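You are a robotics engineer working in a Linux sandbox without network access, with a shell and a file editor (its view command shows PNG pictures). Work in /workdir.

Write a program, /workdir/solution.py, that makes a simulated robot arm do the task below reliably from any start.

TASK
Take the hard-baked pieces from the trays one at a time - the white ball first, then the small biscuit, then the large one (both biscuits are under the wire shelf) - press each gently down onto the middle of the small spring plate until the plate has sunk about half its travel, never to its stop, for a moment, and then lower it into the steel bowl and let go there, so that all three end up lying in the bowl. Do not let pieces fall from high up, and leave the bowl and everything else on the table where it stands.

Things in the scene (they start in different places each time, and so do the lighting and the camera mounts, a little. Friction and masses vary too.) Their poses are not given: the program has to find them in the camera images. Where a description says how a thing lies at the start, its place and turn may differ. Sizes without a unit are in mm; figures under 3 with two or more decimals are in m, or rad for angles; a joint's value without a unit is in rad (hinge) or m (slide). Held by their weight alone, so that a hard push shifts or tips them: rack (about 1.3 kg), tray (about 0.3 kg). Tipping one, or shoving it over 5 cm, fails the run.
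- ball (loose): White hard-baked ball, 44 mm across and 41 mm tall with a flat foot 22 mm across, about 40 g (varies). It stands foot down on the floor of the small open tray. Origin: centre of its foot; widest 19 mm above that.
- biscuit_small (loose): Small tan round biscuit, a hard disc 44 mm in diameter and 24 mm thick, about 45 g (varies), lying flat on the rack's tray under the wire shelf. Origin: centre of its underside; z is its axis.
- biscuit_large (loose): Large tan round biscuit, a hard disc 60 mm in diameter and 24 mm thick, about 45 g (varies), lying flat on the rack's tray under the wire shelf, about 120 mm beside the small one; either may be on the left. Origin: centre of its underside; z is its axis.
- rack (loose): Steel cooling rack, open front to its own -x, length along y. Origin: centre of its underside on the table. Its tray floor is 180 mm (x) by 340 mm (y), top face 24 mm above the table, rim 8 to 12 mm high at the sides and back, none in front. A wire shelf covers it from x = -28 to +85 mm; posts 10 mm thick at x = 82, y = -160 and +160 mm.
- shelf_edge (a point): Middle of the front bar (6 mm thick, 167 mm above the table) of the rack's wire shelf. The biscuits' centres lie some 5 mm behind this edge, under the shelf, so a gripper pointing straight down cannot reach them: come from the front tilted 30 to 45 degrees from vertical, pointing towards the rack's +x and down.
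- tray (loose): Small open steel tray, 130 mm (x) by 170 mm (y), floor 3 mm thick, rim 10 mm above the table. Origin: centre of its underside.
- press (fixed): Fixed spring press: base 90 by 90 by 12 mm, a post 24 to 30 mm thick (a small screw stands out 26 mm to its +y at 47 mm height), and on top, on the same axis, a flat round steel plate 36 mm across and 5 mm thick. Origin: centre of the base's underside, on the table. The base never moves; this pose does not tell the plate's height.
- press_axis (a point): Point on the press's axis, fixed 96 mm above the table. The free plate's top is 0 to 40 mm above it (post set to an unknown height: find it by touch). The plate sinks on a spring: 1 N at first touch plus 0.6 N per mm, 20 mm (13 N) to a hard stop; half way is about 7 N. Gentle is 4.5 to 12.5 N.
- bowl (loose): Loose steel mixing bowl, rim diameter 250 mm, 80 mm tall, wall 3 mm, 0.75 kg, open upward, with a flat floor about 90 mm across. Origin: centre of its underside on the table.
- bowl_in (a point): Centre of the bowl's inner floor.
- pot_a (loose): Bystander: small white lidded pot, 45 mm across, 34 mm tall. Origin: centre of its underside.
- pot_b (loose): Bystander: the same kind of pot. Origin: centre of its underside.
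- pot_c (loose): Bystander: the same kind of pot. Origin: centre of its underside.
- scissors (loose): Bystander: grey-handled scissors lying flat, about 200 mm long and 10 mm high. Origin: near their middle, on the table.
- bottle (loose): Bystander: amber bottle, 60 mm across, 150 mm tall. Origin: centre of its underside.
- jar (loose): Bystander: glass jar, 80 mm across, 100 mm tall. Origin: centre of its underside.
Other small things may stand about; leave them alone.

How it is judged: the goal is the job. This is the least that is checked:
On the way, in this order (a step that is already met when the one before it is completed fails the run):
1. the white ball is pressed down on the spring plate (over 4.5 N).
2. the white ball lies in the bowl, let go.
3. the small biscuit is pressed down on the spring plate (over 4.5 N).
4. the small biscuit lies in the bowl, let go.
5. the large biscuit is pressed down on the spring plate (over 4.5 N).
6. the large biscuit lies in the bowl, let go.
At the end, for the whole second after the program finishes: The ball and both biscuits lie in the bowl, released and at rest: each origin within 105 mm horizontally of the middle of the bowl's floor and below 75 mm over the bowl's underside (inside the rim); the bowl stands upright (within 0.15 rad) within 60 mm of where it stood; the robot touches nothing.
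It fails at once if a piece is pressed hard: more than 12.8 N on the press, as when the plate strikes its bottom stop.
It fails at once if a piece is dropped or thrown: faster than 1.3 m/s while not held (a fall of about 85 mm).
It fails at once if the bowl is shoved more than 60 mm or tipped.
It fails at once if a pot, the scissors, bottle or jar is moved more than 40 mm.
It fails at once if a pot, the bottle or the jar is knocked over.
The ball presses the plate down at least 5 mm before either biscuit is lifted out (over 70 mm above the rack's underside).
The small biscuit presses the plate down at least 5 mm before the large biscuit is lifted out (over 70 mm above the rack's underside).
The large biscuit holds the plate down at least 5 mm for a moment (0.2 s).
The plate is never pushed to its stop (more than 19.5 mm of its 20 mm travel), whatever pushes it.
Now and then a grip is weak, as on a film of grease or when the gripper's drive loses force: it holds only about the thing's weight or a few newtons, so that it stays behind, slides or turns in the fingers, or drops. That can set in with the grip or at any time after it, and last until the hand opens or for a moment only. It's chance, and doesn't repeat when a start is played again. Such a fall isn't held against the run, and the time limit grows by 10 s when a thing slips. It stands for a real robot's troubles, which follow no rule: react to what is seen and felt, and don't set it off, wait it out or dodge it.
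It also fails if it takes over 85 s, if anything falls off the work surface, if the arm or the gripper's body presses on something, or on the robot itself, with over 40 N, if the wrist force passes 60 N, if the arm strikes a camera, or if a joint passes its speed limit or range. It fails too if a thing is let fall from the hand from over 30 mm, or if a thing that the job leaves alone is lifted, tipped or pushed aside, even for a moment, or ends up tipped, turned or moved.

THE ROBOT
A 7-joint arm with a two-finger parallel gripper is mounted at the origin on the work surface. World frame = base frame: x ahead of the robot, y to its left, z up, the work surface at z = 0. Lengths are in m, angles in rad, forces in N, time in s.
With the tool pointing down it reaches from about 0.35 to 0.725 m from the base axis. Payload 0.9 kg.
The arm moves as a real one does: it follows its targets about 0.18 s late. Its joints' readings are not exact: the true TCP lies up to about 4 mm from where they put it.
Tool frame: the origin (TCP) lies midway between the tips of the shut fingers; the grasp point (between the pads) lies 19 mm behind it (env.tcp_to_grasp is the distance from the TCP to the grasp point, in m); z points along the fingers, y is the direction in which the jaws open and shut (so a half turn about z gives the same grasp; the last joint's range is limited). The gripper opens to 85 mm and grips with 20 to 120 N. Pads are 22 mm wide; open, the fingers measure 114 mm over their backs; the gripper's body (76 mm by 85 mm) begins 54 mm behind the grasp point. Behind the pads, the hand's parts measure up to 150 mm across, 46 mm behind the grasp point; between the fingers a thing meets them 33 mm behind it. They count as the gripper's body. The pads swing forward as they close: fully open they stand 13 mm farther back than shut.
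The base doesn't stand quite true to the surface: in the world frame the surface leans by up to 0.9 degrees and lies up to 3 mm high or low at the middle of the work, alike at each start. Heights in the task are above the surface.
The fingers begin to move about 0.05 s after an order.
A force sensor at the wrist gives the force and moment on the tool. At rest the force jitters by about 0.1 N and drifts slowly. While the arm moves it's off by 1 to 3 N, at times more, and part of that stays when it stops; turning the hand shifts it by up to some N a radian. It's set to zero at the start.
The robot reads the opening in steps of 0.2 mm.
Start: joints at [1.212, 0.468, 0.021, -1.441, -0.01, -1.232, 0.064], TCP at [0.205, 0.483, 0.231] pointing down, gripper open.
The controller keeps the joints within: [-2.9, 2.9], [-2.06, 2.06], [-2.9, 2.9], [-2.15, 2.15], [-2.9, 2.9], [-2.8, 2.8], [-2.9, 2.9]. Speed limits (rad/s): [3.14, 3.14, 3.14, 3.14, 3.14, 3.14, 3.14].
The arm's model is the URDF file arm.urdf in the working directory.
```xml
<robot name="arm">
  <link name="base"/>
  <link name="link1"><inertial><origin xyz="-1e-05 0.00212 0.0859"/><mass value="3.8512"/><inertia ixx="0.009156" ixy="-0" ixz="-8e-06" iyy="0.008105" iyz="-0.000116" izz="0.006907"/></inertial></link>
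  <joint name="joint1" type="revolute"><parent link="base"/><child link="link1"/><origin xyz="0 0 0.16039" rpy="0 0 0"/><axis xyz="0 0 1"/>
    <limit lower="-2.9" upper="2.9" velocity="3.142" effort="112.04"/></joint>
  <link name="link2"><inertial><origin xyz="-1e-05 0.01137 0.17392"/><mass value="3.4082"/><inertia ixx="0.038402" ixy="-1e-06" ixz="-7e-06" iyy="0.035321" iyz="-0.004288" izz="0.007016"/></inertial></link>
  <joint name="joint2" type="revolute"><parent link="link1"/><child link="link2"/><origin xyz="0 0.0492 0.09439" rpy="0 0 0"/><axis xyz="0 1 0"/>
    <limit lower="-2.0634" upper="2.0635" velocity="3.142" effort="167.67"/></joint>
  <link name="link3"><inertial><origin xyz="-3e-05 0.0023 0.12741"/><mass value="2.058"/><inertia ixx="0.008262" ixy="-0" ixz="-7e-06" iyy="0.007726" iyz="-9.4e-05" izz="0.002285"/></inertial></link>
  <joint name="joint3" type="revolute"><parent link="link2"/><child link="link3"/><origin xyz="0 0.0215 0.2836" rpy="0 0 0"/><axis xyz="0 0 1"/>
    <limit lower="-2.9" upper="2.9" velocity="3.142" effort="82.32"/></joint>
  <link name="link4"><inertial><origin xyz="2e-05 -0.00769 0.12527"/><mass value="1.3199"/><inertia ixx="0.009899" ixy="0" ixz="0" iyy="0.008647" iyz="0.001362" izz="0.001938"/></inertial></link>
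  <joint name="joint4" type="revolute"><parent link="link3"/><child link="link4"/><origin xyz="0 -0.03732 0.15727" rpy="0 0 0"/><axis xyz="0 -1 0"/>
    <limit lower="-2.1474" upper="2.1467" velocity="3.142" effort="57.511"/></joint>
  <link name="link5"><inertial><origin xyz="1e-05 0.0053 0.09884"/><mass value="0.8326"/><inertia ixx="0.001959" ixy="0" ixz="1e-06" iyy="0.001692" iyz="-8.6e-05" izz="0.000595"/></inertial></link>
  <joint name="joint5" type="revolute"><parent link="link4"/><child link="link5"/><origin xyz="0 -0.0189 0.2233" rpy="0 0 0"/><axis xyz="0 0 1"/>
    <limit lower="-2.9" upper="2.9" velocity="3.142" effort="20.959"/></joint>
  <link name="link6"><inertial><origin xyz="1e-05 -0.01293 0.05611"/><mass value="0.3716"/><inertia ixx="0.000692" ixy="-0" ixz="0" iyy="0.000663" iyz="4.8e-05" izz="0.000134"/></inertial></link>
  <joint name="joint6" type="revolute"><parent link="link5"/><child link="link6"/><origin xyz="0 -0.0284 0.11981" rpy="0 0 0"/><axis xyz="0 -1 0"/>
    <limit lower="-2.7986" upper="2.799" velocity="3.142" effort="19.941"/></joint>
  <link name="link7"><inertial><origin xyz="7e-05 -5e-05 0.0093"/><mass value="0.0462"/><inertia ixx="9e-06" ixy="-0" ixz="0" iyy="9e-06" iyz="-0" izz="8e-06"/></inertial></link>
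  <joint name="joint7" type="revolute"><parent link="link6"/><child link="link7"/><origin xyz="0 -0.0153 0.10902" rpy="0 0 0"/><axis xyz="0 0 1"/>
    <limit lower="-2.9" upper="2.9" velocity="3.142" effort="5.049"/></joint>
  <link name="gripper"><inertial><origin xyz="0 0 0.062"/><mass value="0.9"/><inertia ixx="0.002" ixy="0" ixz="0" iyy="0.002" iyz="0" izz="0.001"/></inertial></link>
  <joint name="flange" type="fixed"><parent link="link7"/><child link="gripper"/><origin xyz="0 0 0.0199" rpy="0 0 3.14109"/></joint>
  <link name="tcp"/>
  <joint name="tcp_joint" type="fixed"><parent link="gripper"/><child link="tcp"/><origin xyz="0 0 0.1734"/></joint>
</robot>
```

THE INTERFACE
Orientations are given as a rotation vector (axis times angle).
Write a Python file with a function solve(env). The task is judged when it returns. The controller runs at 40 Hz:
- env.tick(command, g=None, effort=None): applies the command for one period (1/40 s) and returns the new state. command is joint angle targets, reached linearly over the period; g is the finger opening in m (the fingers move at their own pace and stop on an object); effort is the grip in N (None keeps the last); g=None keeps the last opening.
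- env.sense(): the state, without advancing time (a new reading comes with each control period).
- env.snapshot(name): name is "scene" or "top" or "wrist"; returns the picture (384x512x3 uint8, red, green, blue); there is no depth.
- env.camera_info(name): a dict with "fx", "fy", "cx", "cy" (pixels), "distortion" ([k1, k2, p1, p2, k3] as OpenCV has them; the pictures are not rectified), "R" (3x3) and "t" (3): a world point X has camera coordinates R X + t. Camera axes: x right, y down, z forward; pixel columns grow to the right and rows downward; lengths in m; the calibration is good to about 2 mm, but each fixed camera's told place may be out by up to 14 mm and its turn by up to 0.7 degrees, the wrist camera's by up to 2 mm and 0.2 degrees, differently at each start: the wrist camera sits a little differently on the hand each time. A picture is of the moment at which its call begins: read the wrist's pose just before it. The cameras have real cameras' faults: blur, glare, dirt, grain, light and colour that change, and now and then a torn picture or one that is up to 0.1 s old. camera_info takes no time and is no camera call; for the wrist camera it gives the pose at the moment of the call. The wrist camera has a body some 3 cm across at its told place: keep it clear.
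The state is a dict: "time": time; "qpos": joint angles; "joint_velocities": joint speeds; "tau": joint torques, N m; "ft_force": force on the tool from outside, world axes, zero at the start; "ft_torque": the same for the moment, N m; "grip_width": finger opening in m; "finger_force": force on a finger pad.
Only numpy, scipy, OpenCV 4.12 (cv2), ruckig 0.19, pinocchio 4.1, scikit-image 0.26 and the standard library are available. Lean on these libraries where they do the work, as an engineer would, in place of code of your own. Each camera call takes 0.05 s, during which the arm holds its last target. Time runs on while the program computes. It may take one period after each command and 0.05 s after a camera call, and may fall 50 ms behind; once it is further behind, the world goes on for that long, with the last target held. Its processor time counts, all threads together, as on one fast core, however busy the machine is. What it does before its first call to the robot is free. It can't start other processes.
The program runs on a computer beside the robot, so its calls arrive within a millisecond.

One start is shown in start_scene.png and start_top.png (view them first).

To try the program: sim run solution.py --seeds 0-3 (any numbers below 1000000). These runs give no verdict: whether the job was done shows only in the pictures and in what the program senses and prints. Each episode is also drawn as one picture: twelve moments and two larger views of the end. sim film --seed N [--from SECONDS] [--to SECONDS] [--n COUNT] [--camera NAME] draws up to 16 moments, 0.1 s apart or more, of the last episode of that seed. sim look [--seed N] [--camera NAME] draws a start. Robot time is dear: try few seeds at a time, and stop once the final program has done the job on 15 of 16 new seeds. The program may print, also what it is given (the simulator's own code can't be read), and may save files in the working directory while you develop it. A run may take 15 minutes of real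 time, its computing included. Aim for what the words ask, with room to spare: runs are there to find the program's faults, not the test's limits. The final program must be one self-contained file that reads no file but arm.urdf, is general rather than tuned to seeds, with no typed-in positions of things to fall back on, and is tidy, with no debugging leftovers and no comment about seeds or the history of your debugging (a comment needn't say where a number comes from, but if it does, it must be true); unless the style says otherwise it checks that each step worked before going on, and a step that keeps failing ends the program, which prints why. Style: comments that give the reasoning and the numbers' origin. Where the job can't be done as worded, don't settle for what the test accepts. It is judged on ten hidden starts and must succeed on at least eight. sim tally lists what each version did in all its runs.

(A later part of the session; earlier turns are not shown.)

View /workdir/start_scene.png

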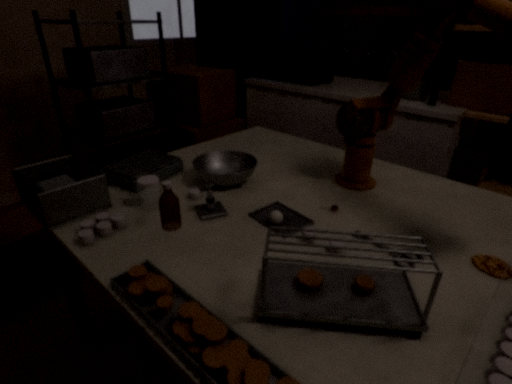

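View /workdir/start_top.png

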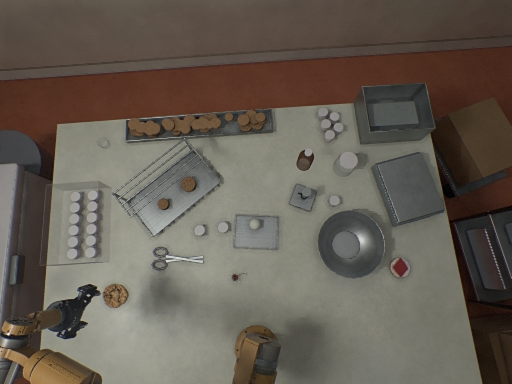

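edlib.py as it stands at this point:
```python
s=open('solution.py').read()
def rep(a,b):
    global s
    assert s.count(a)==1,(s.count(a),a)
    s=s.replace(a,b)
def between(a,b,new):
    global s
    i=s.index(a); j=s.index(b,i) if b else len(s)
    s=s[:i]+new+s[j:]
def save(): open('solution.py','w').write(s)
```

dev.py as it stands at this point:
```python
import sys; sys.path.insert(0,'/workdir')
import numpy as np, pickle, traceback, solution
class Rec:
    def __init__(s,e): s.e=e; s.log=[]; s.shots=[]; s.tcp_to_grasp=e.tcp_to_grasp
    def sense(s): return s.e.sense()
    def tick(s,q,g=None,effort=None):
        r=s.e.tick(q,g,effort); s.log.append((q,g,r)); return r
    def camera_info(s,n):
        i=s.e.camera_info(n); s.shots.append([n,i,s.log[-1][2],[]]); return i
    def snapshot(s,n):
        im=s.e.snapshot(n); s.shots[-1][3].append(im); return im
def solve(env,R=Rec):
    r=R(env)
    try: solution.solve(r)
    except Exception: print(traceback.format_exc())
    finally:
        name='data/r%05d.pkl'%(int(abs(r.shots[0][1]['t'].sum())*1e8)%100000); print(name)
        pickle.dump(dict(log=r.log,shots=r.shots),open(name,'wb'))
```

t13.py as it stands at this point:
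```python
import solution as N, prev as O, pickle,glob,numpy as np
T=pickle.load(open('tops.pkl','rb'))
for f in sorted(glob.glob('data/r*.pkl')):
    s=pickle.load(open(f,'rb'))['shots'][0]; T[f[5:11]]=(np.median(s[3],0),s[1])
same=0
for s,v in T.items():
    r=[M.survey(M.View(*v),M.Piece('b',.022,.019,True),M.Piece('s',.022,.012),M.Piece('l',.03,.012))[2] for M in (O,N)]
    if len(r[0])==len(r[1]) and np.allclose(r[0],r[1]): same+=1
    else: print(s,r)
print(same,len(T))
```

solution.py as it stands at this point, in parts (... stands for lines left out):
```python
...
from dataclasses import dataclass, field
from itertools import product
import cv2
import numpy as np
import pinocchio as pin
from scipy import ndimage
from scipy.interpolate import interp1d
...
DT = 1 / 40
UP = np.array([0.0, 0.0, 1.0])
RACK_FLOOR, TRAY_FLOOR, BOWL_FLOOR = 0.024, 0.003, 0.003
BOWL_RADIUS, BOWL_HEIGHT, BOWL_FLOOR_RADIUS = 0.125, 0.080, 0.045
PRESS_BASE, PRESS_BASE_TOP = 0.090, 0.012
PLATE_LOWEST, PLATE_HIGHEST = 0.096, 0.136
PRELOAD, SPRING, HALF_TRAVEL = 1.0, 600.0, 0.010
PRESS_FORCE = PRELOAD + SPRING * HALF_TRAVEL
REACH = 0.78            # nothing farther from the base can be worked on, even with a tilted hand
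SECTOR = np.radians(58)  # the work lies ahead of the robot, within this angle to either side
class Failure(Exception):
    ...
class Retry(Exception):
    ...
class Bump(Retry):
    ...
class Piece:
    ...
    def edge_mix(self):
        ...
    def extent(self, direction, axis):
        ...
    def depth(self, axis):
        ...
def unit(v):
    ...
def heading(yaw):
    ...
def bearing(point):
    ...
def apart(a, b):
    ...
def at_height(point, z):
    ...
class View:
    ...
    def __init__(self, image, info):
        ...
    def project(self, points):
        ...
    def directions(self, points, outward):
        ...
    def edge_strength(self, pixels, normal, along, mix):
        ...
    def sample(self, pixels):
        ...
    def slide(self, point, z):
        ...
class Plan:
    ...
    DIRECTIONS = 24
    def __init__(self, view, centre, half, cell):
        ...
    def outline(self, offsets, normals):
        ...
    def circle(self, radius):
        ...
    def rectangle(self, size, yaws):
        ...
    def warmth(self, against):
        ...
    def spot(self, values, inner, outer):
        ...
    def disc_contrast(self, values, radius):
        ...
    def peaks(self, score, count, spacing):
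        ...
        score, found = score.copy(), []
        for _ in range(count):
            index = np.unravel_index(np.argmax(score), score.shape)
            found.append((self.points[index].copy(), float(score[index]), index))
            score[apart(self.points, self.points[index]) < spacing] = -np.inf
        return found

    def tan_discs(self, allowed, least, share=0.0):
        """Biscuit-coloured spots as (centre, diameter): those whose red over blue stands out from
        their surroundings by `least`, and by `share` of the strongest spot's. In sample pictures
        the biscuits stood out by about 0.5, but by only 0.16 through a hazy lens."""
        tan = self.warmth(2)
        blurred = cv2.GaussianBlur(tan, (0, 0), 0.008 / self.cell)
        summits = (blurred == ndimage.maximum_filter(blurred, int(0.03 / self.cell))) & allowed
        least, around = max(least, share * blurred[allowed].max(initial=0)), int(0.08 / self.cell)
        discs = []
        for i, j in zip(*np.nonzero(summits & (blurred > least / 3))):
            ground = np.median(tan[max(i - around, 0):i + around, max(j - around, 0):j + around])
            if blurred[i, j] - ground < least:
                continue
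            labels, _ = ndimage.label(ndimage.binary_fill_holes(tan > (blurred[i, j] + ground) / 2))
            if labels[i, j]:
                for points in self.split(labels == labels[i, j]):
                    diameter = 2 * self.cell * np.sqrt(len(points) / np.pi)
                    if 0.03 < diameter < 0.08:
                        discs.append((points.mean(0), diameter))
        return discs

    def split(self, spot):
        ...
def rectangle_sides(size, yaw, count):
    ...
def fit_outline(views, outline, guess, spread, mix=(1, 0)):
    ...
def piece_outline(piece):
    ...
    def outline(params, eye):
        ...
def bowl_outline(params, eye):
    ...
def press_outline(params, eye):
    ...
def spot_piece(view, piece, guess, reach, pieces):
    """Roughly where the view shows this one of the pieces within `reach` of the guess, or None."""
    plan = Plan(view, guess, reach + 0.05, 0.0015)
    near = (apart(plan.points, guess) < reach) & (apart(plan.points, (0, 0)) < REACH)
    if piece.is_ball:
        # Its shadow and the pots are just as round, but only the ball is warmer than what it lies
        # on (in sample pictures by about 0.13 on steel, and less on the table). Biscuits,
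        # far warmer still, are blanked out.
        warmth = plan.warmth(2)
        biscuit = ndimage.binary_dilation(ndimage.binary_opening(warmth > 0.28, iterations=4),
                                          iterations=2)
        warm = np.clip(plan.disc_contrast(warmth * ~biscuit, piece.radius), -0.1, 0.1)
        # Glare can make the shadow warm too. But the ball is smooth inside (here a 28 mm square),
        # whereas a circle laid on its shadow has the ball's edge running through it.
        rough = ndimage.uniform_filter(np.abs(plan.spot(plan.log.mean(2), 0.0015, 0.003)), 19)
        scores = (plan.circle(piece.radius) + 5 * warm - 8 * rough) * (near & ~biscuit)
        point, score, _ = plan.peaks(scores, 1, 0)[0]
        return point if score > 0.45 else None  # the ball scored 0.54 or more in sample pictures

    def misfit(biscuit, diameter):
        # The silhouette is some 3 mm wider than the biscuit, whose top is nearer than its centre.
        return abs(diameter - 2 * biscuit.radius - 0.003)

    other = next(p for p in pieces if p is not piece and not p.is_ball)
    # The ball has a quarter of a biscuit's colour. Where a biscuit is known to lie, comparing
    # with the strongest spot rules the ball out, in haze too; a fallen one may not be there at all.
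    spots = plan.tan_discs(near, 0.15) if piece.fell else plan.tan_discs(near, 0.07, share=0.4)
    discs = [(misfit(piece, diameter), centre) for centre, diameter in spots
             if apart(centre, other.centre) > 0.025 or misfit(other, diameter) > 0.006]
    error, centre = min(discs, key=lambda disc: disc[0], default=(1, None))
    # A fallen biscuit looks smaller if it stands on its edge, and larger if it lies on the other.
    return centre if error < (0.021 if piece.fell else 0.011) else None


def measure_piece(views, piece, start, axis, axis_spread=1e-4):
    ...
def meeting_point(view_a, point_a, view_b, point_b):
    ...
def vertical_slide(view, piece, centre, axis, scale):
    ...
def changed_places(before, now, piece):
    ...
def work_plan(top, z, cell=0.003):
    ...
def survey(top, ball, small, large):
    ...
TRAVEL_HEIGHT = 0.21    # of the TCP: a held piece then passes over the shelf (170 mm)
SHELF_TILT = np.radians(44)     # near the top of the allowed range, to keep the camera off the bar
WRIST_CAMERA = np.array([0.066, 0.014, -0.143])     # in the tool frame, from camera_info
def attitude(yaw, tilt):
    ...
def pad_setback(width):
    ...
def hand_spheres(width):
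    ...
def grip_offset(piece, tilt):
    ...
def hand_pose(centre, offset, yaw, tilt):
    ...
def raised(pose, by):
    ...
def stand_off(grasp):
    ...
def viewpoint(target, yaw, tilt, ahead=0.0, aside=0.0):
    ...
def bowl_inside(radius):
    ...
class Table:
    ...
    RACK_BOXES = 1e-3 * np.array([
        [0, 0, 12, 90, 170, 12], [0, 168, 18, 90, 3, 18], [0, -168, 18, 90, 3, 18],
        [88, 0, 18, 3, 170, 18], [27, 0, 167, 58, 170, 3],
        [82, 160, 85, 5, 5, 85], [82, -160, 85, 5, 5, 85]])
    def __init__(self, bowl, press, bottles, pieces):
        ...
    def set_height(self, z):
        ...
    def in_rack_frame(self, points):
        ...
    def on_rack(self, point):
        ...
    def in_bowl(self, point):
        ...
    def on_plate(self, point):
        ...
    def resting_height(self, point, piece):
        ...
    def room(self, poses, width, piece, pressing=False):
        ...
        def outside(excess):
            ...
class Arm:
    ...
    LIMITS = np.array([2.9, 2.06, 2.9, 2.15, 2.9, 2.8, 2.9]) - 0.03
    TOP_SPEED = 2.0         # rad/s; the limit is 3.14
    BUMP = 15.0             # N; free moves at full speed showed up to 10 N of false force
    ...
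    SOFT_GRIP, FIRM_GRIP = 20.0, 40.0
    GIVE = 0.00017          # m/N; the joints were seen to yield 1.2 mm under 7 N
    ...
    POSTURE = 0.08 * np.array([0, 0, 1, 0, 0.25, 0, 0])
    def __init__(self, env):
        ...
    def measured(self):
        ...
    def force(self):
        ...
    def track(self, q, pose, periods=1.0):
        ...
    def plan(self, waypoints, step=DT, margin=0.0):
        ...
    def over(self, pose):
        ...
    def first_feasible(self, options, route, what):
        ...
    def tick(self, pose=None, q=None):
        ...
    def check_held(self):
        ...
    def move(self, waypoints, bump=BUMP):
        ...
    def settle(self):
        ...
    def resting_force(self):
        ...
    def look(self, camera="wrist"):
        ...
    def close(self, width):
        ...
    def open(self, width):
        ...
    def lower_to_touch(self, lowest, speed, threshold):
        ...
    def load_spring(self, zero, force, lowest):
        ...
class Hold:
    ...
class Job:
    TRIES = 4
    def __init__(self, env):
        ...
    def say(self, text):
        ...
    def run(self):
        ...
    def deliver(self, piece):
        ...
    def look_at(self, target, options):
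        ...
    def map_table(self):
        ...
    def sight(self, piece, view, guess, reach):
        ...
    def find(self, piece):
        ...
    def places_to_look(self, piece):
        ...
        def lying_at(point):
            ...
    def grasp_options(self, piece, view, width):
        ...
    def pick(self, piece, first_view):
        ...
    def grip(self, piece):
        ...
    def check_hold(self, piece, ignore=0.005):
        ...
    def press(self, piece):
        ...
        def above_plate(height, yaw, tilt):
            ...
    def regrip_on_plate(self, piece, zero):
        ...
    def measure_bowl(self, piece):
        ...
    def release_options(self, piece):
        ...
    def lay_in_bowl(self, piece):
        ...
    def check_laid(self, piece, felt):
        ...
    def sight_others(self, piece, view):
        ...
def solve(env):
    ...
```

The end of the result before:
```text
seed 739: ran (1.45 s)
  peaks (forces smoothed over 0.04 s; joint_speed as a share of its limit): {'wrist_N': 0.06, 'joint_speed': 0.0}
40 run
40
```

```bash
cd /workdir && cat > t18.py <<'E'
import solution as N, prev as O, pickle,glob,numpy as np,cv2,time
np.set_printoptions(precision=3,suppress=True,linewidth=200)
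T=pickle.load(open('tops.pkl','rb')); R={}
for f in sorted(glob.glob('data/r*.pkl')):
    R[f]=pickle.load(open(f,'rb')); s=R[f]['shots'][0]; T[f[5:11]]=(np.median(s[3],0),s[1])
for f in sorted(glob.glob('data/s*.pkl')): T[f[5:11]]=pickle.load(open(f,'rb'))
def mk(M): return [M.Piece('b',.022,.019,True),M.Piece('s',.022,.012),M.Piece('l',.03,.012)]
def sv(M,im,i):
    P=mk(M)
    try: b,pr,bo=M.survey(M.View(im,i),*P)
    except M.Retry as e: return None
    return np.array([b,pr[0],*[p.centre for p in P]]),pr,bo
ims=[]; bad={}
for s,(im,i) in T.items():
    o,n=sv(O,im,i),sv(N,im,i)
    if o is None or n is None or np.abs(o[0]-n[0]).max()>.003: print(s,o and o[0][3:],n and n[0][3:])
    if str(s)[0] in 'rs' and n:
        for h in (.5,.7):
            hz=im*(1-h)+h*np.median(im[150:300,150:350],(0,1))+np.random.randn(*im.shape)*1.
            for M in (O,N):
                r=sv(M,hz.clip(0,255),i); e=['none'] if r is None else [k for k,d in zip('bowl press tray s l'.split(),N.apart(r[0],n[0])) if d>.02]
                for k in e: bad[h,M.__name__,k]=bad.get((h,M.__name__,k),0)+1
    if str(s)[0]=='s' or s=='r57106':
        v=N.View(im,i); p=im.astype('u1')[...,::-1].copy()
        if n:
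            for q,c in zip([*n[0],*[b+.06*N.UP for b in n[2]]],[(0,0,255),(0,0,255),(0,255,0),(255,0,0),(0,255,255),(255,0,255)]): cv2.circle(p,tuple(v.project(q).astype(int).tolist()),2,c,-1)
        p=p[100:290,110:400].copy(); cv2.putText(p,s,(2,12),0,.45,(0,255,255)); ims.append(p)
print(bad)
while len(ims)%6: ims.append(ims[0]*0)
cv2.imwrite('m0.png',np.vstack([np.hstack(ims[i:i+6]) for i in range(0,len(ims),6)]))
# wrist regression
d=[];n=0
for f,S in R.items():
    base=sv(N,*T[f[5:11]])[0]
    for k,s in enumerate(S['shots']):
        if s[0]!='wrist' or s[2]['finger_force']>.1: continue
        im=np.median(s[3],0); v=N.View(im,s[1])
        for g in (base[3],base[4],base[0]+.02*N.UP):
            if N.apart(v.eye,g)>.22: continue
            pl=N.Plan(v,g,.105,.0015); near=N.apart(pl.points,g)<.06
            a=O.Plan.tan_discs(pl,near); b=pl.tan_discs(near,.07,.4); c=pl.tan_discs(near,.15); n+=1
            if len(a)!=len(b) or len(a)!=len(c): print(f,k,'bowl' if g[1]<0 else 'rack',[[round(x[1],3) for x in y] for y in (a,b,c)])
            else: d+=[(N.apart(x[0],y[0]),abs(x[1]-y[1])) for x,y in zip(a,b)]
print(n,np.max(d,0))
E
python t18.py
```

View /workdir/m0.png

```text
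r57106 None [[0.616 0.25  0.036]
 [0.55  0.352 0.036]]
s31712 None [[0.545 0.333 0.036]
 [0.626 0.236 0.036]]
s59579 None [[0.655 0.265 0.036]
 [0.567 0.351 0.036]]
s70022 None [[0.566 0.261 0.036]
 [0.63  0.16  0.036]]
{(0.7, 'prev', 'none'): 55, (0.5, 'prev', 'none'): 12, (0.7, 'solution', 'none'): 4}
data/r03002.pkl 2 rack [[], [np.float64(0.068)], []]
data/r03002.pkl 8 bowl [[], [np.float64(0.044)], []]
data/r11315.pkl 11 bowl [[], [np.float64(0.044)], []]
data/r13531.pkl 13 bowl [[], [np.float64(0.045)], []]
data/r13663.pkl 8 bowl [[], [np.float64(0.045)], []]
data/r19335.pkl 8 bowl [[], [np.float64(0.045)], []]
data/r48578.pkl 11 bowl [[], [np.float64(0.045)], []]
data/r81947.pkl 8 bowl [[], [np.float64(0.046)], []]
data/r81947.pkl 16 rack [[], [np.float64(0.034), np.float64(0.05)], []]
data/r86575.pkl 8 bowl [[], [np.float64(0.045)], []]
data/r89973.pkl 9 bowl [[], [np.float64(0.038)], []]
data/r89973.pkl 10 bowl [[], [np.float64(0.047)], []]
data/r91561.pkl 8 bowl [[], [np.float64(0.045)], []]
158 [0.002 0.002]
```

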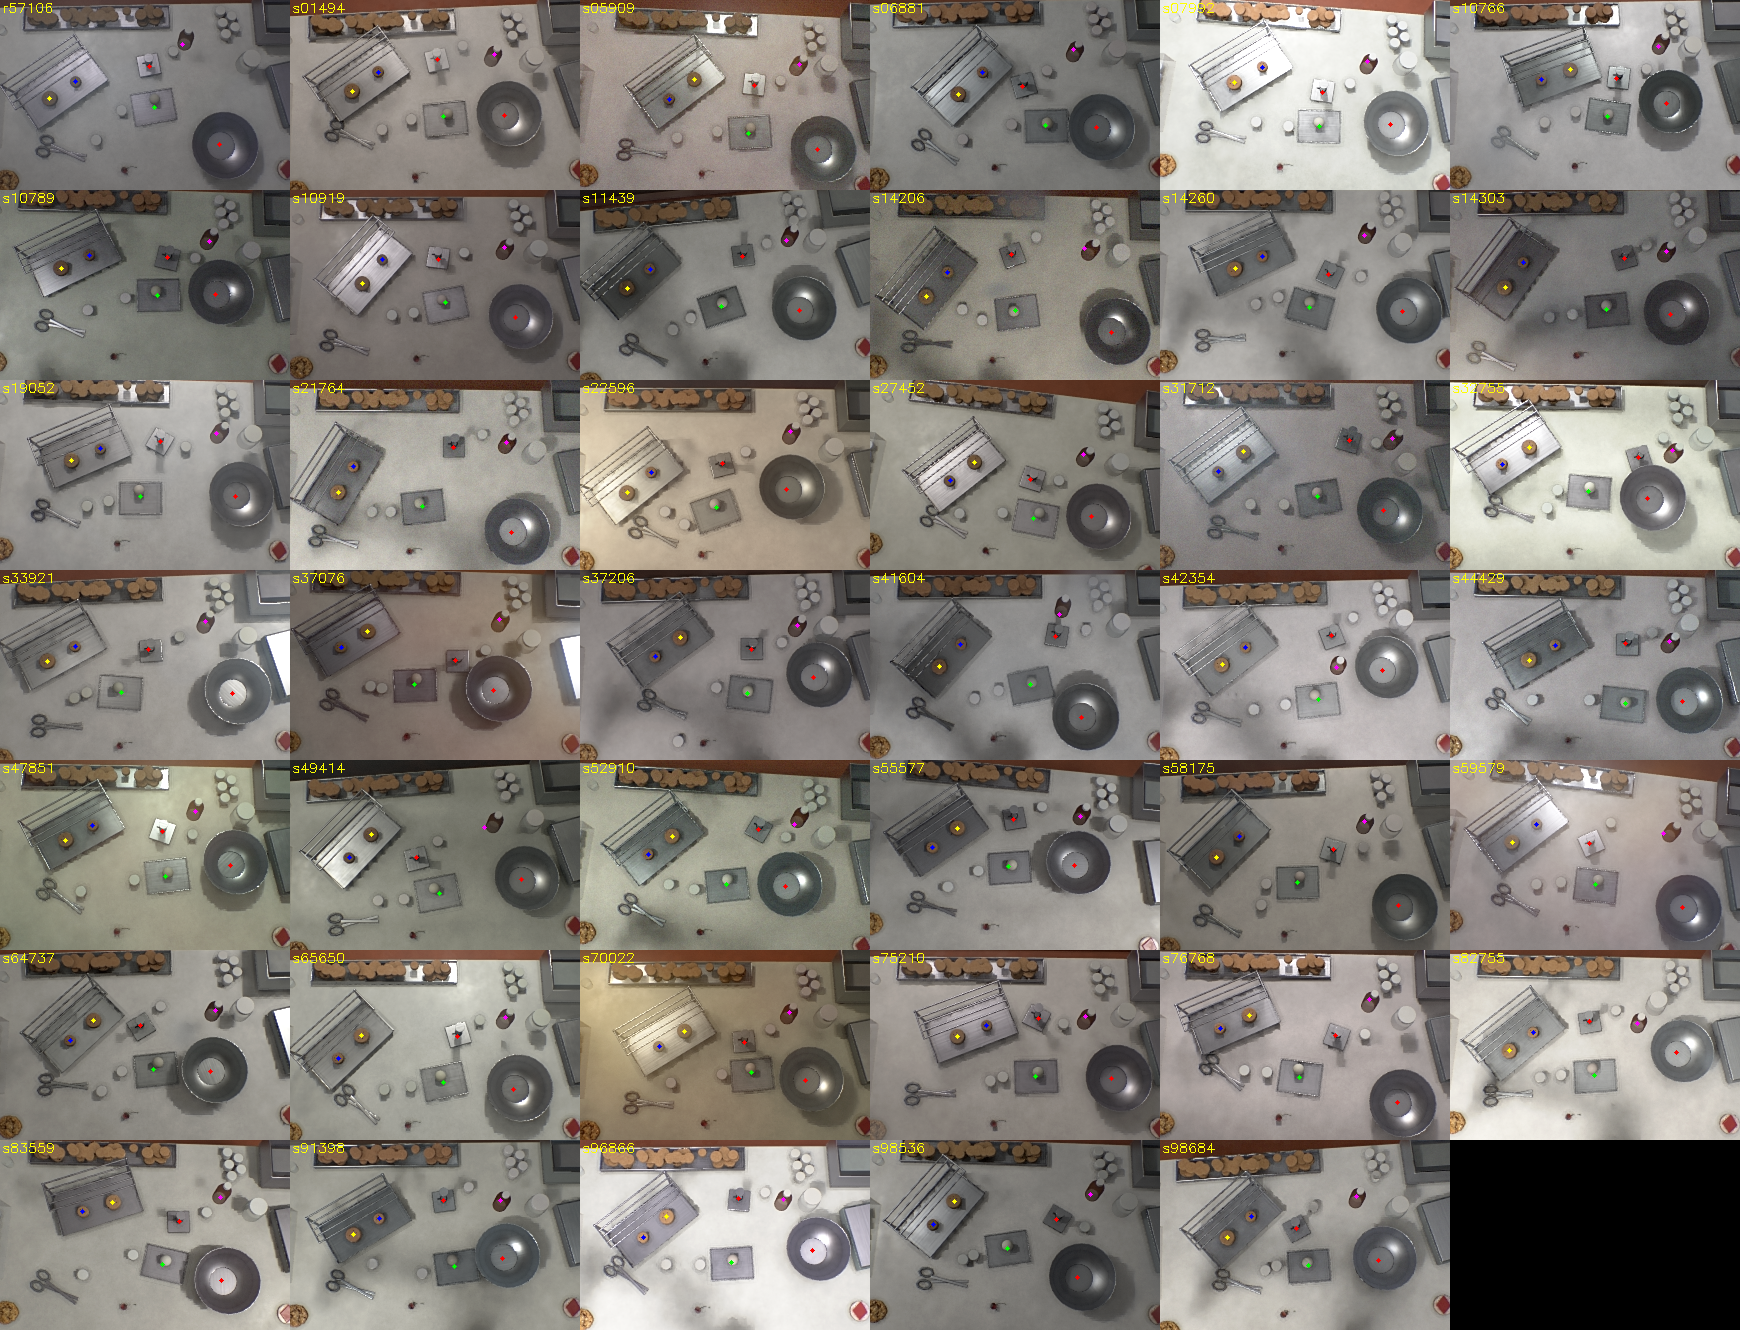

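```bash
cd /workdir && cat > t19.py <<'E'
from solution import *
import pickle,glob
np.set_printoptions(precision=3,suppress=True,linewidth=200)
T={}
for f in sorted(glob.glob('data/r*.pkl')):
    s=pickle.load(open(f,'rb'))['shots'][0]; T[f[5:11]]=(np.median(s[3],0),s[1])
for f in sorted(glob.glob('data/s*.pkl')): T[f[5:11]]=pickle.load(open(f,'rb'))
L=[]
for s,v in T.items():
    top=View(*v); P=[Piece('b',.022,.019,True),Piece('s',.022,.012),Piece('l',.03,.012)]; survey(top,*P)
    plan,w=work_plan(top,.044); t=plan.warmth(2); bl=cv2.GaussianBlur(t,(0,0),.008/.003); d=apart(plan.points,P[1].centre)
    D=plan.tan_discs(w,.07); pairs=sorted((abs(apart(a,b)-.12)+abs(da-.046)+abs(db-.062),da,db) for a,da in D for b,db in D if a is not b)
    rims,w=work_plan(top,BOWL_HEIGHT,.004)
    L.append((bl[d<.01].max(),bl[d<.01].max()-np.median(t[d<.09]),*pairs[0],pairs[1][0]-pairs[0][0],(rims.circle(.124)*w).max()))
L=np.sort(L,0); print(L[:5].T,np.median(L,0),L[-1])
E
python t19.py
```

```text
[[0.106 0.136 0.149 0.15  0.211]
 [0.153 0.197 0.216 0.232 0.286]
 [0.001 0.001 0.002 0.002 0.002]
 [0.039 0.04  0.041 0.041 0.042]
 [0.055 0.055 0.057 0.058 0.058]
 [0.01  0.012 0.013 0.014 0.018]
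 [0.598 0.612 0.615 0.619 0.626]] [0.45  0.505 0.005 0.045 0.061 0.029 0.727] [0.523 0.574 0.018 0.048 0.063 0.032 0.838]
```

```bash
cd /workdir && python - <<'E'
from edlib import *
rep("the biscuits stood out by about 0.5, but by only 0.16 through a hazy lens.","the biscuits stood out by about 0.5, but by as little as 0.15 where glare washed them out.")
rep("""    # The ball has a quarter of a biscuit's colour. Where a biscuit is known to lie, comparing
    # with the strongest spot rules the ball out, in haze too; a fallen one may not be there at all.
""","""    # The ball has a quarter of a biscuit's colour. Where a biscuit is known to lie, comparing with
    # the strongest spot rules the ball out, however pale the picture. A fallen one may be absent.
""")
save()
E
awk 'length>100' solution.py; python - <<'E'
s=open('/workdir/solution.py').read(); i=s.index('def tan_discs'); print(s[i:i+420])
E
md5sum solution.py; sim run solution.py --seeds 609
```

```text
        the biscuits stood out by about 0.5, but by as little as 0.15 where glare washed them out."""
def tan_discs(self, allowed, least, share=0.0):
        """Biscuit-coloured spots as (centre, diameter): those whose red over blue stands out from
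        their surroundings by `least`, and by `share` of the strongest spot's. In sample pictures
        the biscuits stood out by about 0.5, but by as little as 0.15 where glare washed them out."""
        tan = self.warmth(2)
        blurred = cv2.GaussianBlur(tan, (0, 
1e95d57b231e127838a2b63bd0a53cf8  solution.py
seed 609: ran (54.91 s, 0.18 s of it while the program computed)
  peaks (forces smoothed over 0.04 s; joint_speed as a share of its limit): {'wrist_N': 10.33, 'joint_speed': 0.55}
  printed:
      8.3 s  picked up the ball
     12.8 s  pressed the ball with 6.8 N; the plate stands at 111 mm
     20.2 s  the ball lies in the bowl
     27.0 s  picked up the small biscuit
     30.6 s  pressed the small biscuit with 6.6 N; the plate stands at 110 mm
     36.6 s  the small biscuit lies in the bowl
     43.7 s  picked up the large biscuit
     47.5 s  pressed the large biscuit with 6.9 N; the plate stands at 110 mm
     53.5 s  the large biscuit lies in the bowl
     53.5 s  all three pieces were pressed and lie in the bowl
seed 609 drawn, picture: /workdir/pics/film_102_609.png
1 run
```

```bash
cd /workdir && python - <<'E'
from edlib import *
rep("but by as little as 0.15 where glare washed them out.","but by only 0.15 where glare washed them out.")
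save()
E
awk 'length>100' solution.py; grep -n -i 'dbg\|seed' solution.py; md5sum solution.py; sim run solution.py --seeds 800-805
```

```text
efd86a52ba9e54deddb4269e186916f3  solution.py
seed 800: ran (52.59 s, 0.24 s of it while the program computed)
  peaks (forces smoothed over 0.04 s; joint_speed as a share of its limit): {'wrist_N': 11.21, 'joint_speed': 0.6}
  printed:
      8.3 s  picked up the ball
     12.0 s  pressed the ball with 7.0 N; the plate stands at 129 mm
     19.1 s  the ball lies in the bowl
     25.9 s  picked up the small biscuit
     29.1 s  pressed the small biscuit with 6.2 N; the plate stands at 129 mm
     34.9 s  the small biscuit lies in the bowl
     41.8 s  picked up the large biscuit
     45.4 s  pressed the large biscuit with 6.8 N; the plate stands at 131 mm
     51.1 s  the large biscuit lies in the bowl
     51.1 s  all three pieces were pressed and lie in the bowl
seed 801: ran (53.66 s, 0.23 s of it while the program computed)
  peaks (forces smoothed over 0.04 s; joint_speed as a share of its limit): {'wrist_N': 11.38, 'joint_speed': 0.59}
  printed:
      8.5 s  picked up the ball
     12.7 s  pressed the ball with 6.6 N; the plate stands at 116 mm
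     19.4 s  the ball lies in the bowl
     26.4 s  picked up the small biscuit
     30.3 s  pressed the small biscuit with 6.7 N; the plate stands at 117 mm
     35.6 s  the small biscuit lies in the bowl
     42.4 s  picked up the large biscuit
     46.4 s  pressed the large biscuit with 7.0 N; the plate stands at 116 mm
     52.2 s  the large biscuit lies in the bowl
     52.2 s  all three pieces were pressed and lie in the bowl
seed 802: ran (60.62 s, 0.22 s of it while the program computed)
  peaks (forces smoothed over 0.04 s; joint_speed as a share of its limit): {'wrist_N': 13.49, 'joint_speed': 0.56}
  printed:
      8.4 s  picked up the ball
     12.0 s  pressed the ball with 6.7 N; the plate stands at 126 mm
     19.4 s  the ball lies in the bowl
     26.3 s  picked up the small biscuit
     29.7 s  pressed the small biscuit with 7.0 N; the plate stands at 129 mm
     35.8 s  the small biscuit lies in the bowl
     42.5 s  large biscuit: it left the fingers
     49.1 s  picked up the large biscuit
     52.8 s  pressed the large biscuit with 7.1 N; the plate stands at 127 mm
     59.2 s  the large biscuit lies in the bowl
     59.2 s  all three pieces were pressed and lie in the bowl
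seed 803: ran (53.94 s, 0.22 s of it while the program computed)
  peaks (forces smoothed over 0.04 s; joint_speed as a share of its limit): {'wrist_N': 11.33, 'joint_speed': 0.57}
  printed:
      8.5 s  picked up the ball
     13.3 s  pressed the ball with 7.0 N; the plate stands at 101 mm
     20.4 s  the ball lies in the bowl
     27.0 s  picked up the small biscuit
     30.6 s  pressed the small biscuit with 6.8 N; the plate stands at 101 mm
     36.1 s  the small biscuit lies in the bowl
     42.9 s  picked up the large biscuit
     46.7 s  pressed the large biscuit with 6.9 N; the plate stands at 104 mm
     52.5 s  the large biscuit lies in the bowl
     52.5 s  all three pieces were pressed and lie in the bowl
seed 804: ran (54.58 s, 0.2 s of it while the program computed)
  peaks (forces smoothed over 0.04 s; joint_speed as a share of its limit): {'wrist_N': 15.6, 'joint_speed': 0.58}
  printed:
      8.1 s  picked up the ball
     11.2 s  pressed the ball with 6.9 N; the plate stands at 139 mm
     18.6 s  the ball lies in the bowl
     25.5 s  picked up the small biscuit
     29.3 s  pressed the small biscuit with 7.0 N; the plate stands at 139 mm
     35.8 s  the small biscuit lies in the bowl
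     42.9 s  picked up the large biscuit
     46.9 s  pressed the large biscuit with 7.3 N; the plate stands at 139 mm
     53.1 s  the large biscuit lies in the bowl
     53.1 s  all three pieces were pressed and lie in the bowl
seed 805: ran (51.95 s, 0.17 s of it while the program computed)
  peaks (forces smoothed over 0.04 s; joint_speed as a share of its limit): {'wrist_N': 9.96, 'joint_speed': 0.58}
  printed:
      8.2 s  picked up the ball
     11.4 s  pressed the ball with 7.2 N; the plate stands at 136 mm
     18.6 s  the ball lies in the bowl
     25.2 s  picked up the small biscuit
     28.7 s  pressed the small biscuit with 6.7 N; the plate stands at 138 mm
     34.0 s  the small biscuit lies in the bowl
     40.7 s  picked up the large biscuit
     44.5 s  pressed the large biscuit with 6.8 N; the plate stands at 138 mm
     50.5 s  the large biscuit lies in the bowl
     50.5 s  all three pieces were pressed and lie in the bowl
seed 800 drawn, picture: /workdir/pics/film_108_800.png
seed 801 drawn, picture: /workdir/pics/film_108_801.png
seed 802 drawn, picture: /workdir/pics/film_108_802.png
seed 803 drawn, picture: /workdir/pics/film_108_803.png
seed 804 drawn, picture: /workdir/pics/film_108_804.png
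seed 805 drawn, picture: /workdir/pics/film_108_805.png
6 run
```

```bash
cd /workdir && sim film --seed 802 --from 40.5 --to 43.5 --n 12 --camera wrist; sim run solution.py --seeds 806-810
```

```text
picture: /workdir/pics/part_2_802.png
seed 806: ran (54.73 s, 0.23 s of it while the program computed)
  peaks (forces smoothed over 0.04 s; joint_speed as a share of its limit): {'wrist_N': 14.16, 'joint_speed': 0.6}
  printed:
      8.5 s  picked up the ball
     12.2 s  pressed the ball with 6.8 N; the plate stands at 132 mm
     19.8 s  the ball lies in the bowl
     26.8 s  picked up the small biscuit
     30.5 s  pressed the small biscuit with 6.8 N; the plate stands at 133 mm
     36.4 s  the small biscuit lies in the bowl
     43.3 s  picked up the large biscuit
     46.9 s  pressed the large biscuit with 6.7 N; the plate stands at 130 mm
     53.3 s  the large biscuit lies in the bowl
     53.3 s  all three pieces were pressed and lie in the bowl
seed 807: ran (55.33 s, 0.21 s of it while the program computed)
  peaks (forces smoothed over 0.04 s; joint_speed as a share of its limit): {'wrist_N': 11.03, 'joint_speed': 0.56}
  printed:
      8.5 s  picked up the ball
     13.3 s  pressed the ball with 6.9 N; the plate stands at 103 mm
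     20.6 s  the ball lies in the bowl
     27.2 s  picked up the small biscuit
     31.0 s  pressed the small biscuit with 6.8 N; the plate stands at 97 mm
     37.2 s  the small biscuit lies in the bowl
     44.0 s  picked up the large biscuit
     47.6 s  pressed the large biscuit with 6.9 N; the plate stands at 102 mm
     53.9 s  the large biscuit lies in the bowl
     53.9 s  all three pieces were pressed and lie in the bowl
seed 808: ran (54.72 s, 0.19 s of it while the program computed)
  peaks (forces smoothed over 0.04 s; joint_speed as a share of its limit): {'wrist_N': 10.67, 'joint_speed': 0.6}
  printed:
      8.4 s  picked up the ball
     13.1 s  pressed the ball with 6.9 N; the plate stands at 100 mm
     20.3 s  the ball lies in the bowl
     27.3 s  picked up the small biscuit
     31.3 s  pressed the small biscuit with 7.2 N; the plate stands at 105 mm
     36.6 s  the small biscuit lies in the bowl
     43.5 s  picked up the large biscuit
     47.4 s  pressed the large biscuit with 7.0 N; the plate stands at 105 mm
     53.3 s  the large biscuit lies in the bowl
     53.3 s  all three pieces were pressed and lie in the bowl
seed 809: ran (54.0 s, 0.28 s of it while the program computed)
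  peaks (forces smoothed over 0.04 s; joint_speed as a share of its limit): {'wrist_N': 12.41, 'joint_speed': 0.58}
  printed:
      8.4 s  picked up the ball
     11.8 s  pressed the ball with 7.2 N; the plate stands at 134 mm
     19.2 s  the ball lies in the bowl
     26.4 s  picked up the small biscuit
     29.9 s  pressed the small biscuit with 6.8 N; the plate stands at 139 mm
     35.6 s  the small biscuit lies in the bowl
     41.2 s  the grip on the large biscuit is slack
     43.3 s  picked up the large biscuit
     46.7 s  pressed the large biscuit with 6.8 N; the plate stands at 139 mm
     52.5 s  the large biscuit lies in the bowl
     52.5 s  all three pieces were pressed and lie in the bowl
seed 810: ran (55.98 s, 0.18 s of it while the program computed)
  peaks (forces smoothed over 0.04 s; joint_speed as a share of its limit): {'wrist_N': 10.58, 'joint_speed': 0.58}
  printed:
      8.4 s  picked up the ball
     13.0 s  pressed the ball with 7.0 N; the plate stands at 116 mm
     20.2 s  the ball lies in the bowl
     27.1 s  picked up the small biscuit
     31.1 s  pressed the small biscuit with 6.9 N; the plate stands at 118 mm
     37.4 s  the small biscuit lies in the bowl
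     44.3 s  picked up the large biscuit
     48.8 s  pressed the large biscuit with 6.8 N; the plate stands at 119 mm
     54.5 s  the large biscuit lies in the bowl
     54.5 s  all three pieces were pressed and lie in the bowl
seed 806 drawn, picture: /workdir/pics/film_113_806.png
seed 807 drawn, picture: /workdir/pics/film_113_807.png
seed 808 drawn, picture: /workdir/pics/film_113_808.png
seed 809 drawn, picture: /workdir/pics/film_113_809.png
seed 810 drawn, picture: /workdir/pics/film_113_810.png
5 run
```

View /workdir/pics/part_2_802.png

```bash
cd /workdir && sim run solution.py --seeds 811-815
```

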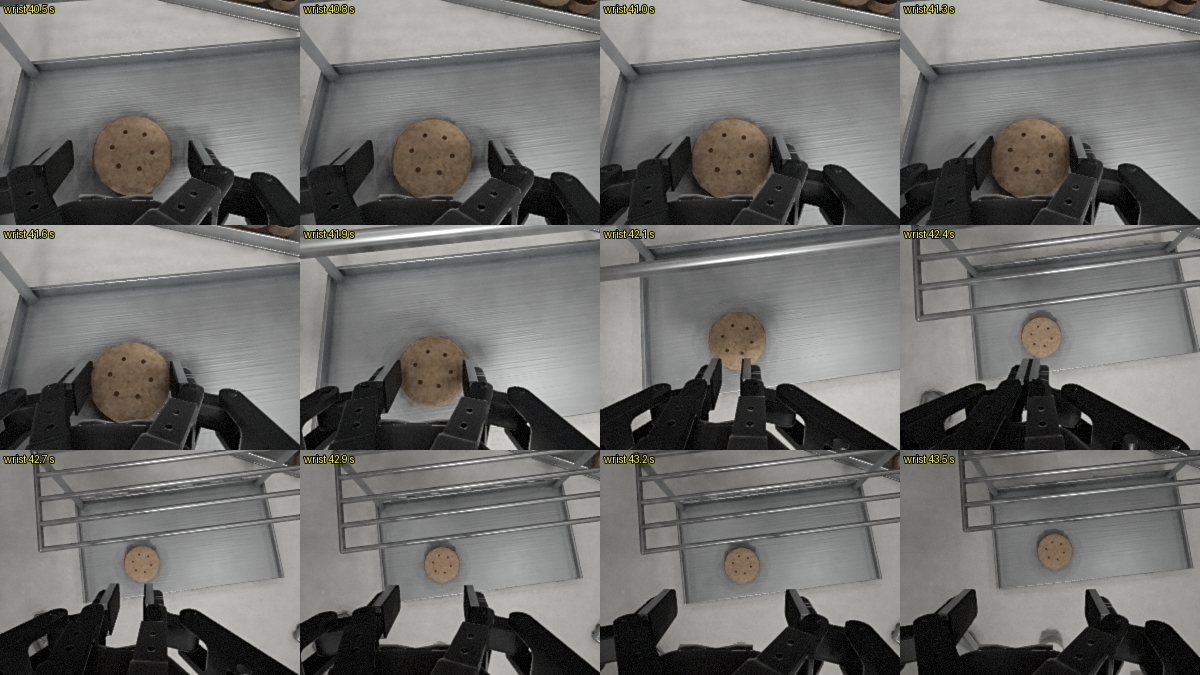

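```text
seed 811: ran (53.68 s, 0.17 s of it while the program computed)
  peaks (forces smoothed over 0.04 s; joint_speed as a share of its limit): {'wrist_N': 12.37, 'joint_speed': 0.56}
  printed:
      8.3 s  picked up the ball
     11.8 s  pressed the ball with 6.8 N; the plate stands at 135 mm
     18.9 s  the ball lies in the bowl
     25.9 s  picked up the small biscuit
     29.6 s  pressed the small biscuit with 6.8 N; the plate stands at 134 mm
     36.2 s  the small biscuit lies in the bowl
     43.0 s  picked up the large biscuit
     46.3 s  pressed the large biscuit with 6.8 N; the plate stands at 136 mm
     52.2 s  the large biscuit lies in the bowl
     52.2 s  all three pieces were pressed and lie in the bowl
seed 812: ran (54.75 s, 0.15 s of it while the program computed)
  peaks (forces smoothed over 0.04 s; joint_speed as a share of its limit): {'wrist_N': 7.09, 'joint_speed': 0.56}
  printed:
      8.3 s  picked up the ball
     12.1 s  pressed the ball with 7.1 N; the plate stands at 126 mm
     21.1 s  the ball lies in the bowl
     27.6 s  picked up the small biscuit
     31.3 s  pressed the small biscuit with 6.5 N; the plate stands at 128 mm
     37.0 s  the small biscuit lies in the bowl
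     44.0 s  picked up the large biscuit
     47.7 s  pressed the large biscuit with 6.5 N; the plate stands at 128 mm
     53.3 s  the large biscuit lies in the bowl
     53.3 s  all three pieces were pressed and lie in the bowl
seed 813: ran (53.91 s, 0.16 s of it while the program computed)
  peaks (forces smoothed over 0.04 s; joint_speed as a share of its limit): {'wrist_N': 11.63, 'joint_speed': 0.58}
  printed:
      8.5 s  picked up the ball
     12.2 s  pressed the ball with 6.8 N; the plate stands at 121 mm
     19.4 s  the ball lies in the bowl
     26.7 s  picked up the small biscuit
     30.5 s  pressed the small biscuit with 7.1 N; the plate stands at 128 mm
     35.9 s  the small biscuit lies in the bowl
     43.0 s  picked up the large biscuit
     47.0 s  pressed the large biscuit with 6.8 N; the plate stands at 129 mm
     52.5 s  the large biscuit lies in the bowl
     52.5 s  all three pieces were pressed and lie in the bowl
seed 814: ran (56.91 s, 0.16 s of it while the program computed)
  peaks (forces smoothed over 0.04 s; joint_speed as a share of its limit): {'wrist_N': 14.48, 'joint_speed': 0.55}
  printed:
      7.2 s  the grip on the ball is slack
      9.1 s  picked up the ball
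     12.4 s  pressed the ball with 7.0 N; the plate stands at 135 mm
     19.4 s  the ball lies in the bowl
     23.3 s  small biscuit: the two views of it do not agree
     29.9 s  picked up the small biscuit
     33.5 s  pressed the small biscuit with 6.5 N; the plate stands at 138 mm
     38.9 s  the small biscuit lies in the bowl
     45.9 s  picked up the large biscuit
     49.6 s  pressed the large biscuit with 6.8 N; the plate stands at 137 mm
     55.5 s  the large biscuit lies in the bowl
     55.5 s  all three pieces were pressed and lie in the bowl
seed 815: ran (53.71 s, 0.16 s of it while the program computed)
  peaks (forces smoothed over 0.04 s; joint_speed as a share of its limit): {'wrist_N': 11.03, 'joint_speed': 0.55}
  printed:
      8.3 s  picked up the ball
     12.3 s  pressed the ball with 6.6 N; the plate stands at 125 mm
     19.6 s  the ball lies in the bowl
     26.4 s  picked up the small biscuit
     30.1 s  pressed the small biscuit with 6.7 N; the plate stands at 127 mm
     35.8 s  the small biscuit lies in the bowl
     42.8 s  picked up the large biscuit
     46.2 s  pressed the large biscuit with 6.7 N; the plate stands at 127 mm
     52.3 s  the large biscuit lies in the bowl
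     52.3 s  all three pieces were pressed and lie in the bowl
seed 811 drawn, picture: /workdir/pics/film_118_811.png
seed 812 drawn, picture: /workdir/pics/film_118_812.png
seed 813 drawn, picture: /workdir/pics/film_118_813.png
seed 814 drawn, picture: /workdir/pics/film_118_814.png
seed 815 drawn, picture: /workdir/pics/film_118_815.png
5 run
```

```bash
cd /workdir && python - <<'E'
import cv2,glob,numpy as np
ims=[]
for s in range(800,816):
    im=cv2.imread(glob.glob(f'pics/film_*_{s}.png')[0]); w=cv2.resize(im[675:,:600],(240,180)); t=cv2.resize(im[765:1035,690:1110],(280,180))
    p=np.hstack([w,t]); cv2.putText(p,str(s),(2,30),0,.6,(0,0,255),2); ims.append(p)
ims+=[ims[0]*0]*2
cv2.imwrite('m0.png',np.vstack([np.hstack(ims[i:i+3]) for i in range(0,18,3)]))
E
md5sum solution.py; sim tally | tail -30
```

View /workdir/m0.png

```text
efd86a52ba9e54deddb4269e186916f3  solution.py
versions 1-7: 18 runs
version 8, iE.py: 1 runs, on seeds 108; peak wrist force 10 N, highest fall 129 mm, largest shift of a thing to be left alone 7 mm
version 9, solution.py: 4 runs, on seeds 200-203; peak wrist force 13 N, highest fall 3 mm, largest shift of a thing to be left alone 0 mm
version 10, solution.py: 11 runs, on seeds 300-310; peak wrist force 15 N, highest fall 4 mm, largest shift of a thing to be left alone 0 mm
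version 11, short.py: 1 runs, on seeds 310; peak wrist force 15 N, highest fall 0 mm, largest shift of a thing to be left alone 0 mm
version 12, solution.py: 4 runs, on seeds 400-403; peak wrist force 14 N, highest fall 2 mm, largest shift of a thing to be left alone 0 mm
version 13, short2.py: 1 runs, on seeds 400; peak wrist force 1 N, highest fall 0 mm, largest shift of a thing to be left alone 0 mm
version 14, solution.py: 9 runs, on seeds 400,500-507; peak wrist force 13 N, highest fall 3 mm, largest shift of a thing to be left alone 0 mm
version 15, short2.py: 1 runs, on seeds 506; peak wrist force 10 N, highest fall 0 mm, largest shift of a thing to be left alone 0 mm
version 16, solution.py: 11 runs, on seeds 506,600-609; peak wrist force 12 N, highest fall 2 mm, largest shift of a thing to be left alone 0 mm
version 17, snap.py: 40 runs, on seeds 700-739; peak wrist force 0 N, highest fall 0 mm, largest shift of a thing to be left alone 0 mm
version 18, solution.py: 1 runs, on seeds 609; peak wrist force 10 N, highest fall 3 mm, largest shift of a thing to be left alone 0 mm
version 19, solution.py as it stands: 16 runs, on seeds 800-815; peak wrist force 16 N, highest fall 3 mm, largest shift of a thing to be left alone 0 mm
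```

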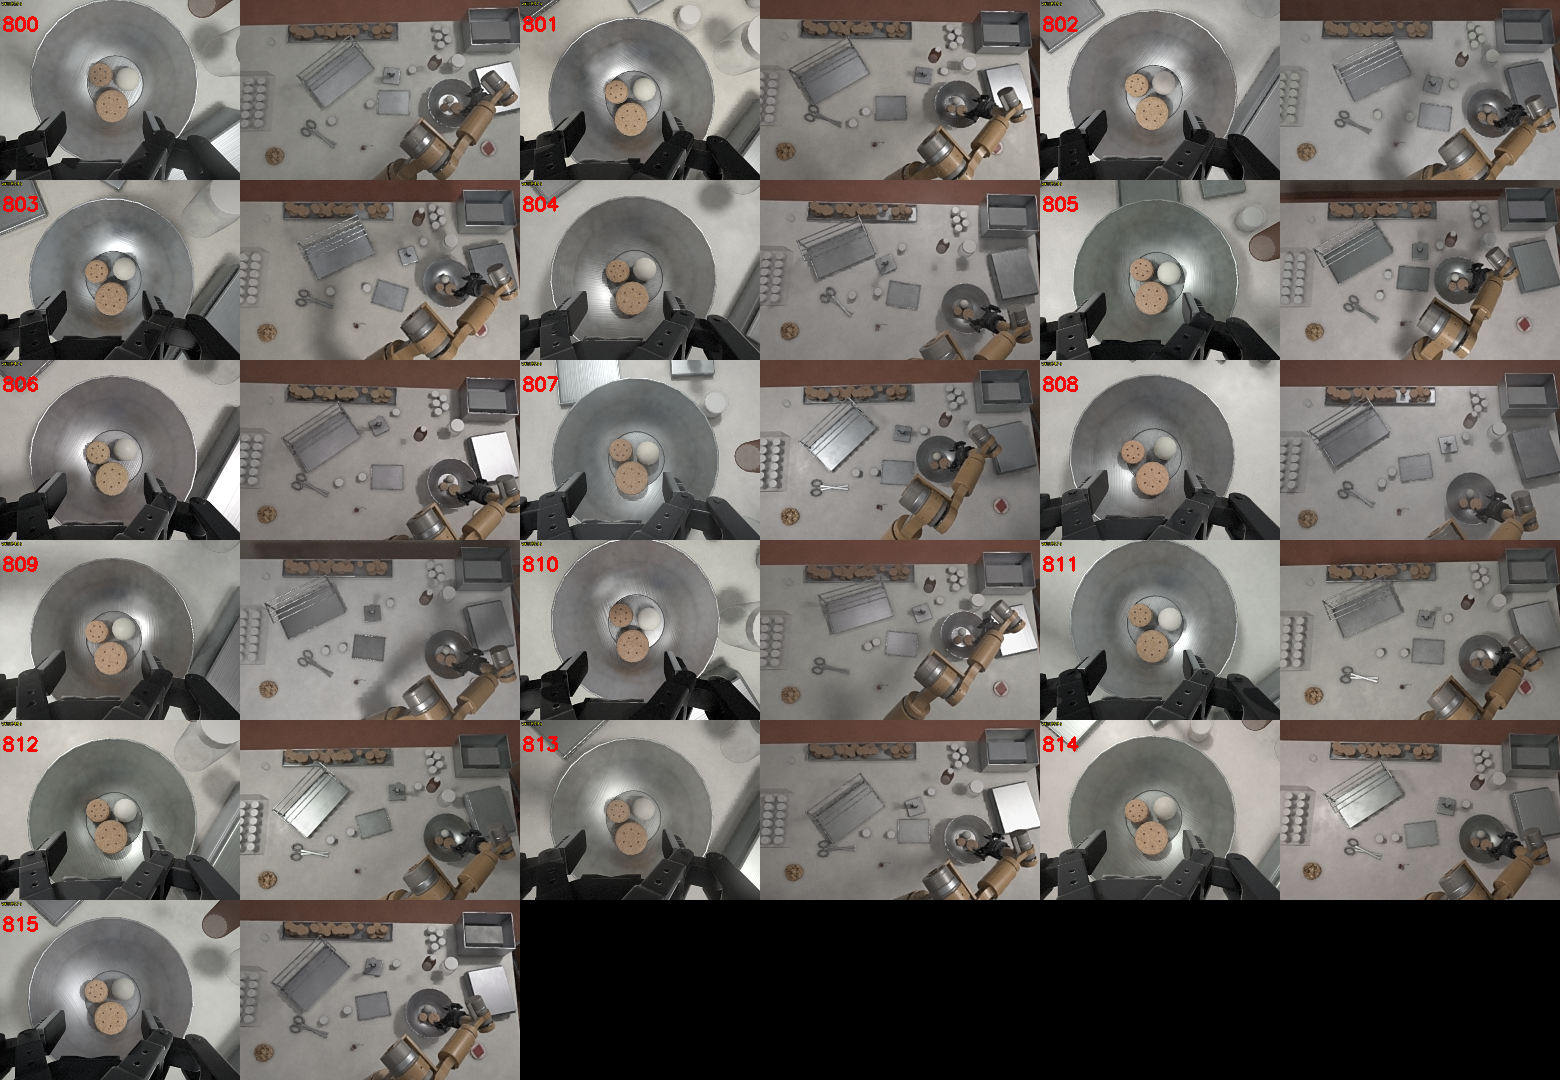

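```bash
cd /workdir && sim run dev.py --seeds 804 | tee o.txt; f=$(grep -o 'data/r[0-9]*.pkl' o.txt); python - $f <<'E'
import pickle,sys,numpy as np,pinocchio as pin
np.set_printoptions(precision=3,suppress=True)
m=pin.buildModelFromUrdf('arm.urdf'); d=m.createData(); L=pickle.load(open(sys.argv[1],'rb'))['log']
def tcp(q): pin.framesForwardKinematics(m,d,np.array(q)); return d.oMf[m.getFrameId('tcp')].translation.copy()
t=np.array([r['time'] for _,_,r in L]); F=np.array([r['ft_force'] for _,_,r in L]); n=np.linalg.norm(F,axis=1); n0=n.copy()
for _ in range(10):
    k=n.argmax(); r=L[k][2]; print('%.2f s %.1f N'%(t[k],n[k]),F[k],'tcp',tcp(r['qpos']),'width %.3f'%r['grip_width']); n[abs(t-t[k])<1]=0
E
md5sum solution.py
```

```text
seed 804: ran (54.85 s, 0.23 s of it while the program computed)
  peaks (forces smoothed over 0.04 s; joint_speed as a share of its limit): {'wrist_N': 15.51, 'joint_speed': 0.58}
  printed:
      8.1 s  picked up the ball
     11.2 s  pressed the ball with 7.1 N; the plate stands at 139 mm
     18.6 s  the ball lies in the bowl
     25.5 s  picked up the small biscuit
     29.3 s  pressed the small biscuit with 7.1 N; the plate stands at 139 mm
     35.9 s  the small biscuit lies in the bowl
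     43.0 s  picked up the large biscuit
     47.0 s  pressed the large biscuit with 7.0 N; the plate stands at 138 mm
     53.4 s  the large biscuit lies in the bowl
     53.4 s  all three pieces were pressed and lie in the bowl
    data/r18921.pkl
seed 804 drawn, picture: /workdir/pics/film_119_804.png
1 run
6.65 s 15.6 N [-1.482  1.524 15.486] tcp [ 0.45  -0.071  0.014] width 0.042
17.23 s 9.4 N [0.267 1.986 9.181] tcp [ 0.382 -0.38   0.014] width 0.041
46.85 s 7.5 N [-2.015 -1.379  7.128] tcp [0.594 0.04  0.138] width 0.057
29.50 s 7.4 N [-2.235 -0.304  7.071] tcp [0.593 0.039 0.14 ] width 0.041
11.43 s 7.2 N [-1.216  0.323  7.043] tcp [0.584 0.033 0.136] width 0.041
31.15 s 6.0 N [ 5.239 -0.908 -2.761] tcp [ 0.393 -0.289  0.208] width 0.041
37.15 s 6.0 N [ 1.544 -0.313 -5.773] tcp [ 0.434 -0.1    0.212] width 0.056
19.82 s 5.9 N [ 0.411 -5.047 -2.986] tcp [ 0.479 -0.175  0.212] width 0.056
34.52 s 5.0 N [0.219 0.917 4.884] tcp [ 0.35  -0.356  0.02 ] width 0.041
1.40 s 5.0 N [ 1.737  0.512 -4.625] tcp [0.445 0.19  0.218] width 0.085
efd86a52ba9e54deddb4269e186916f3  solution.py
```

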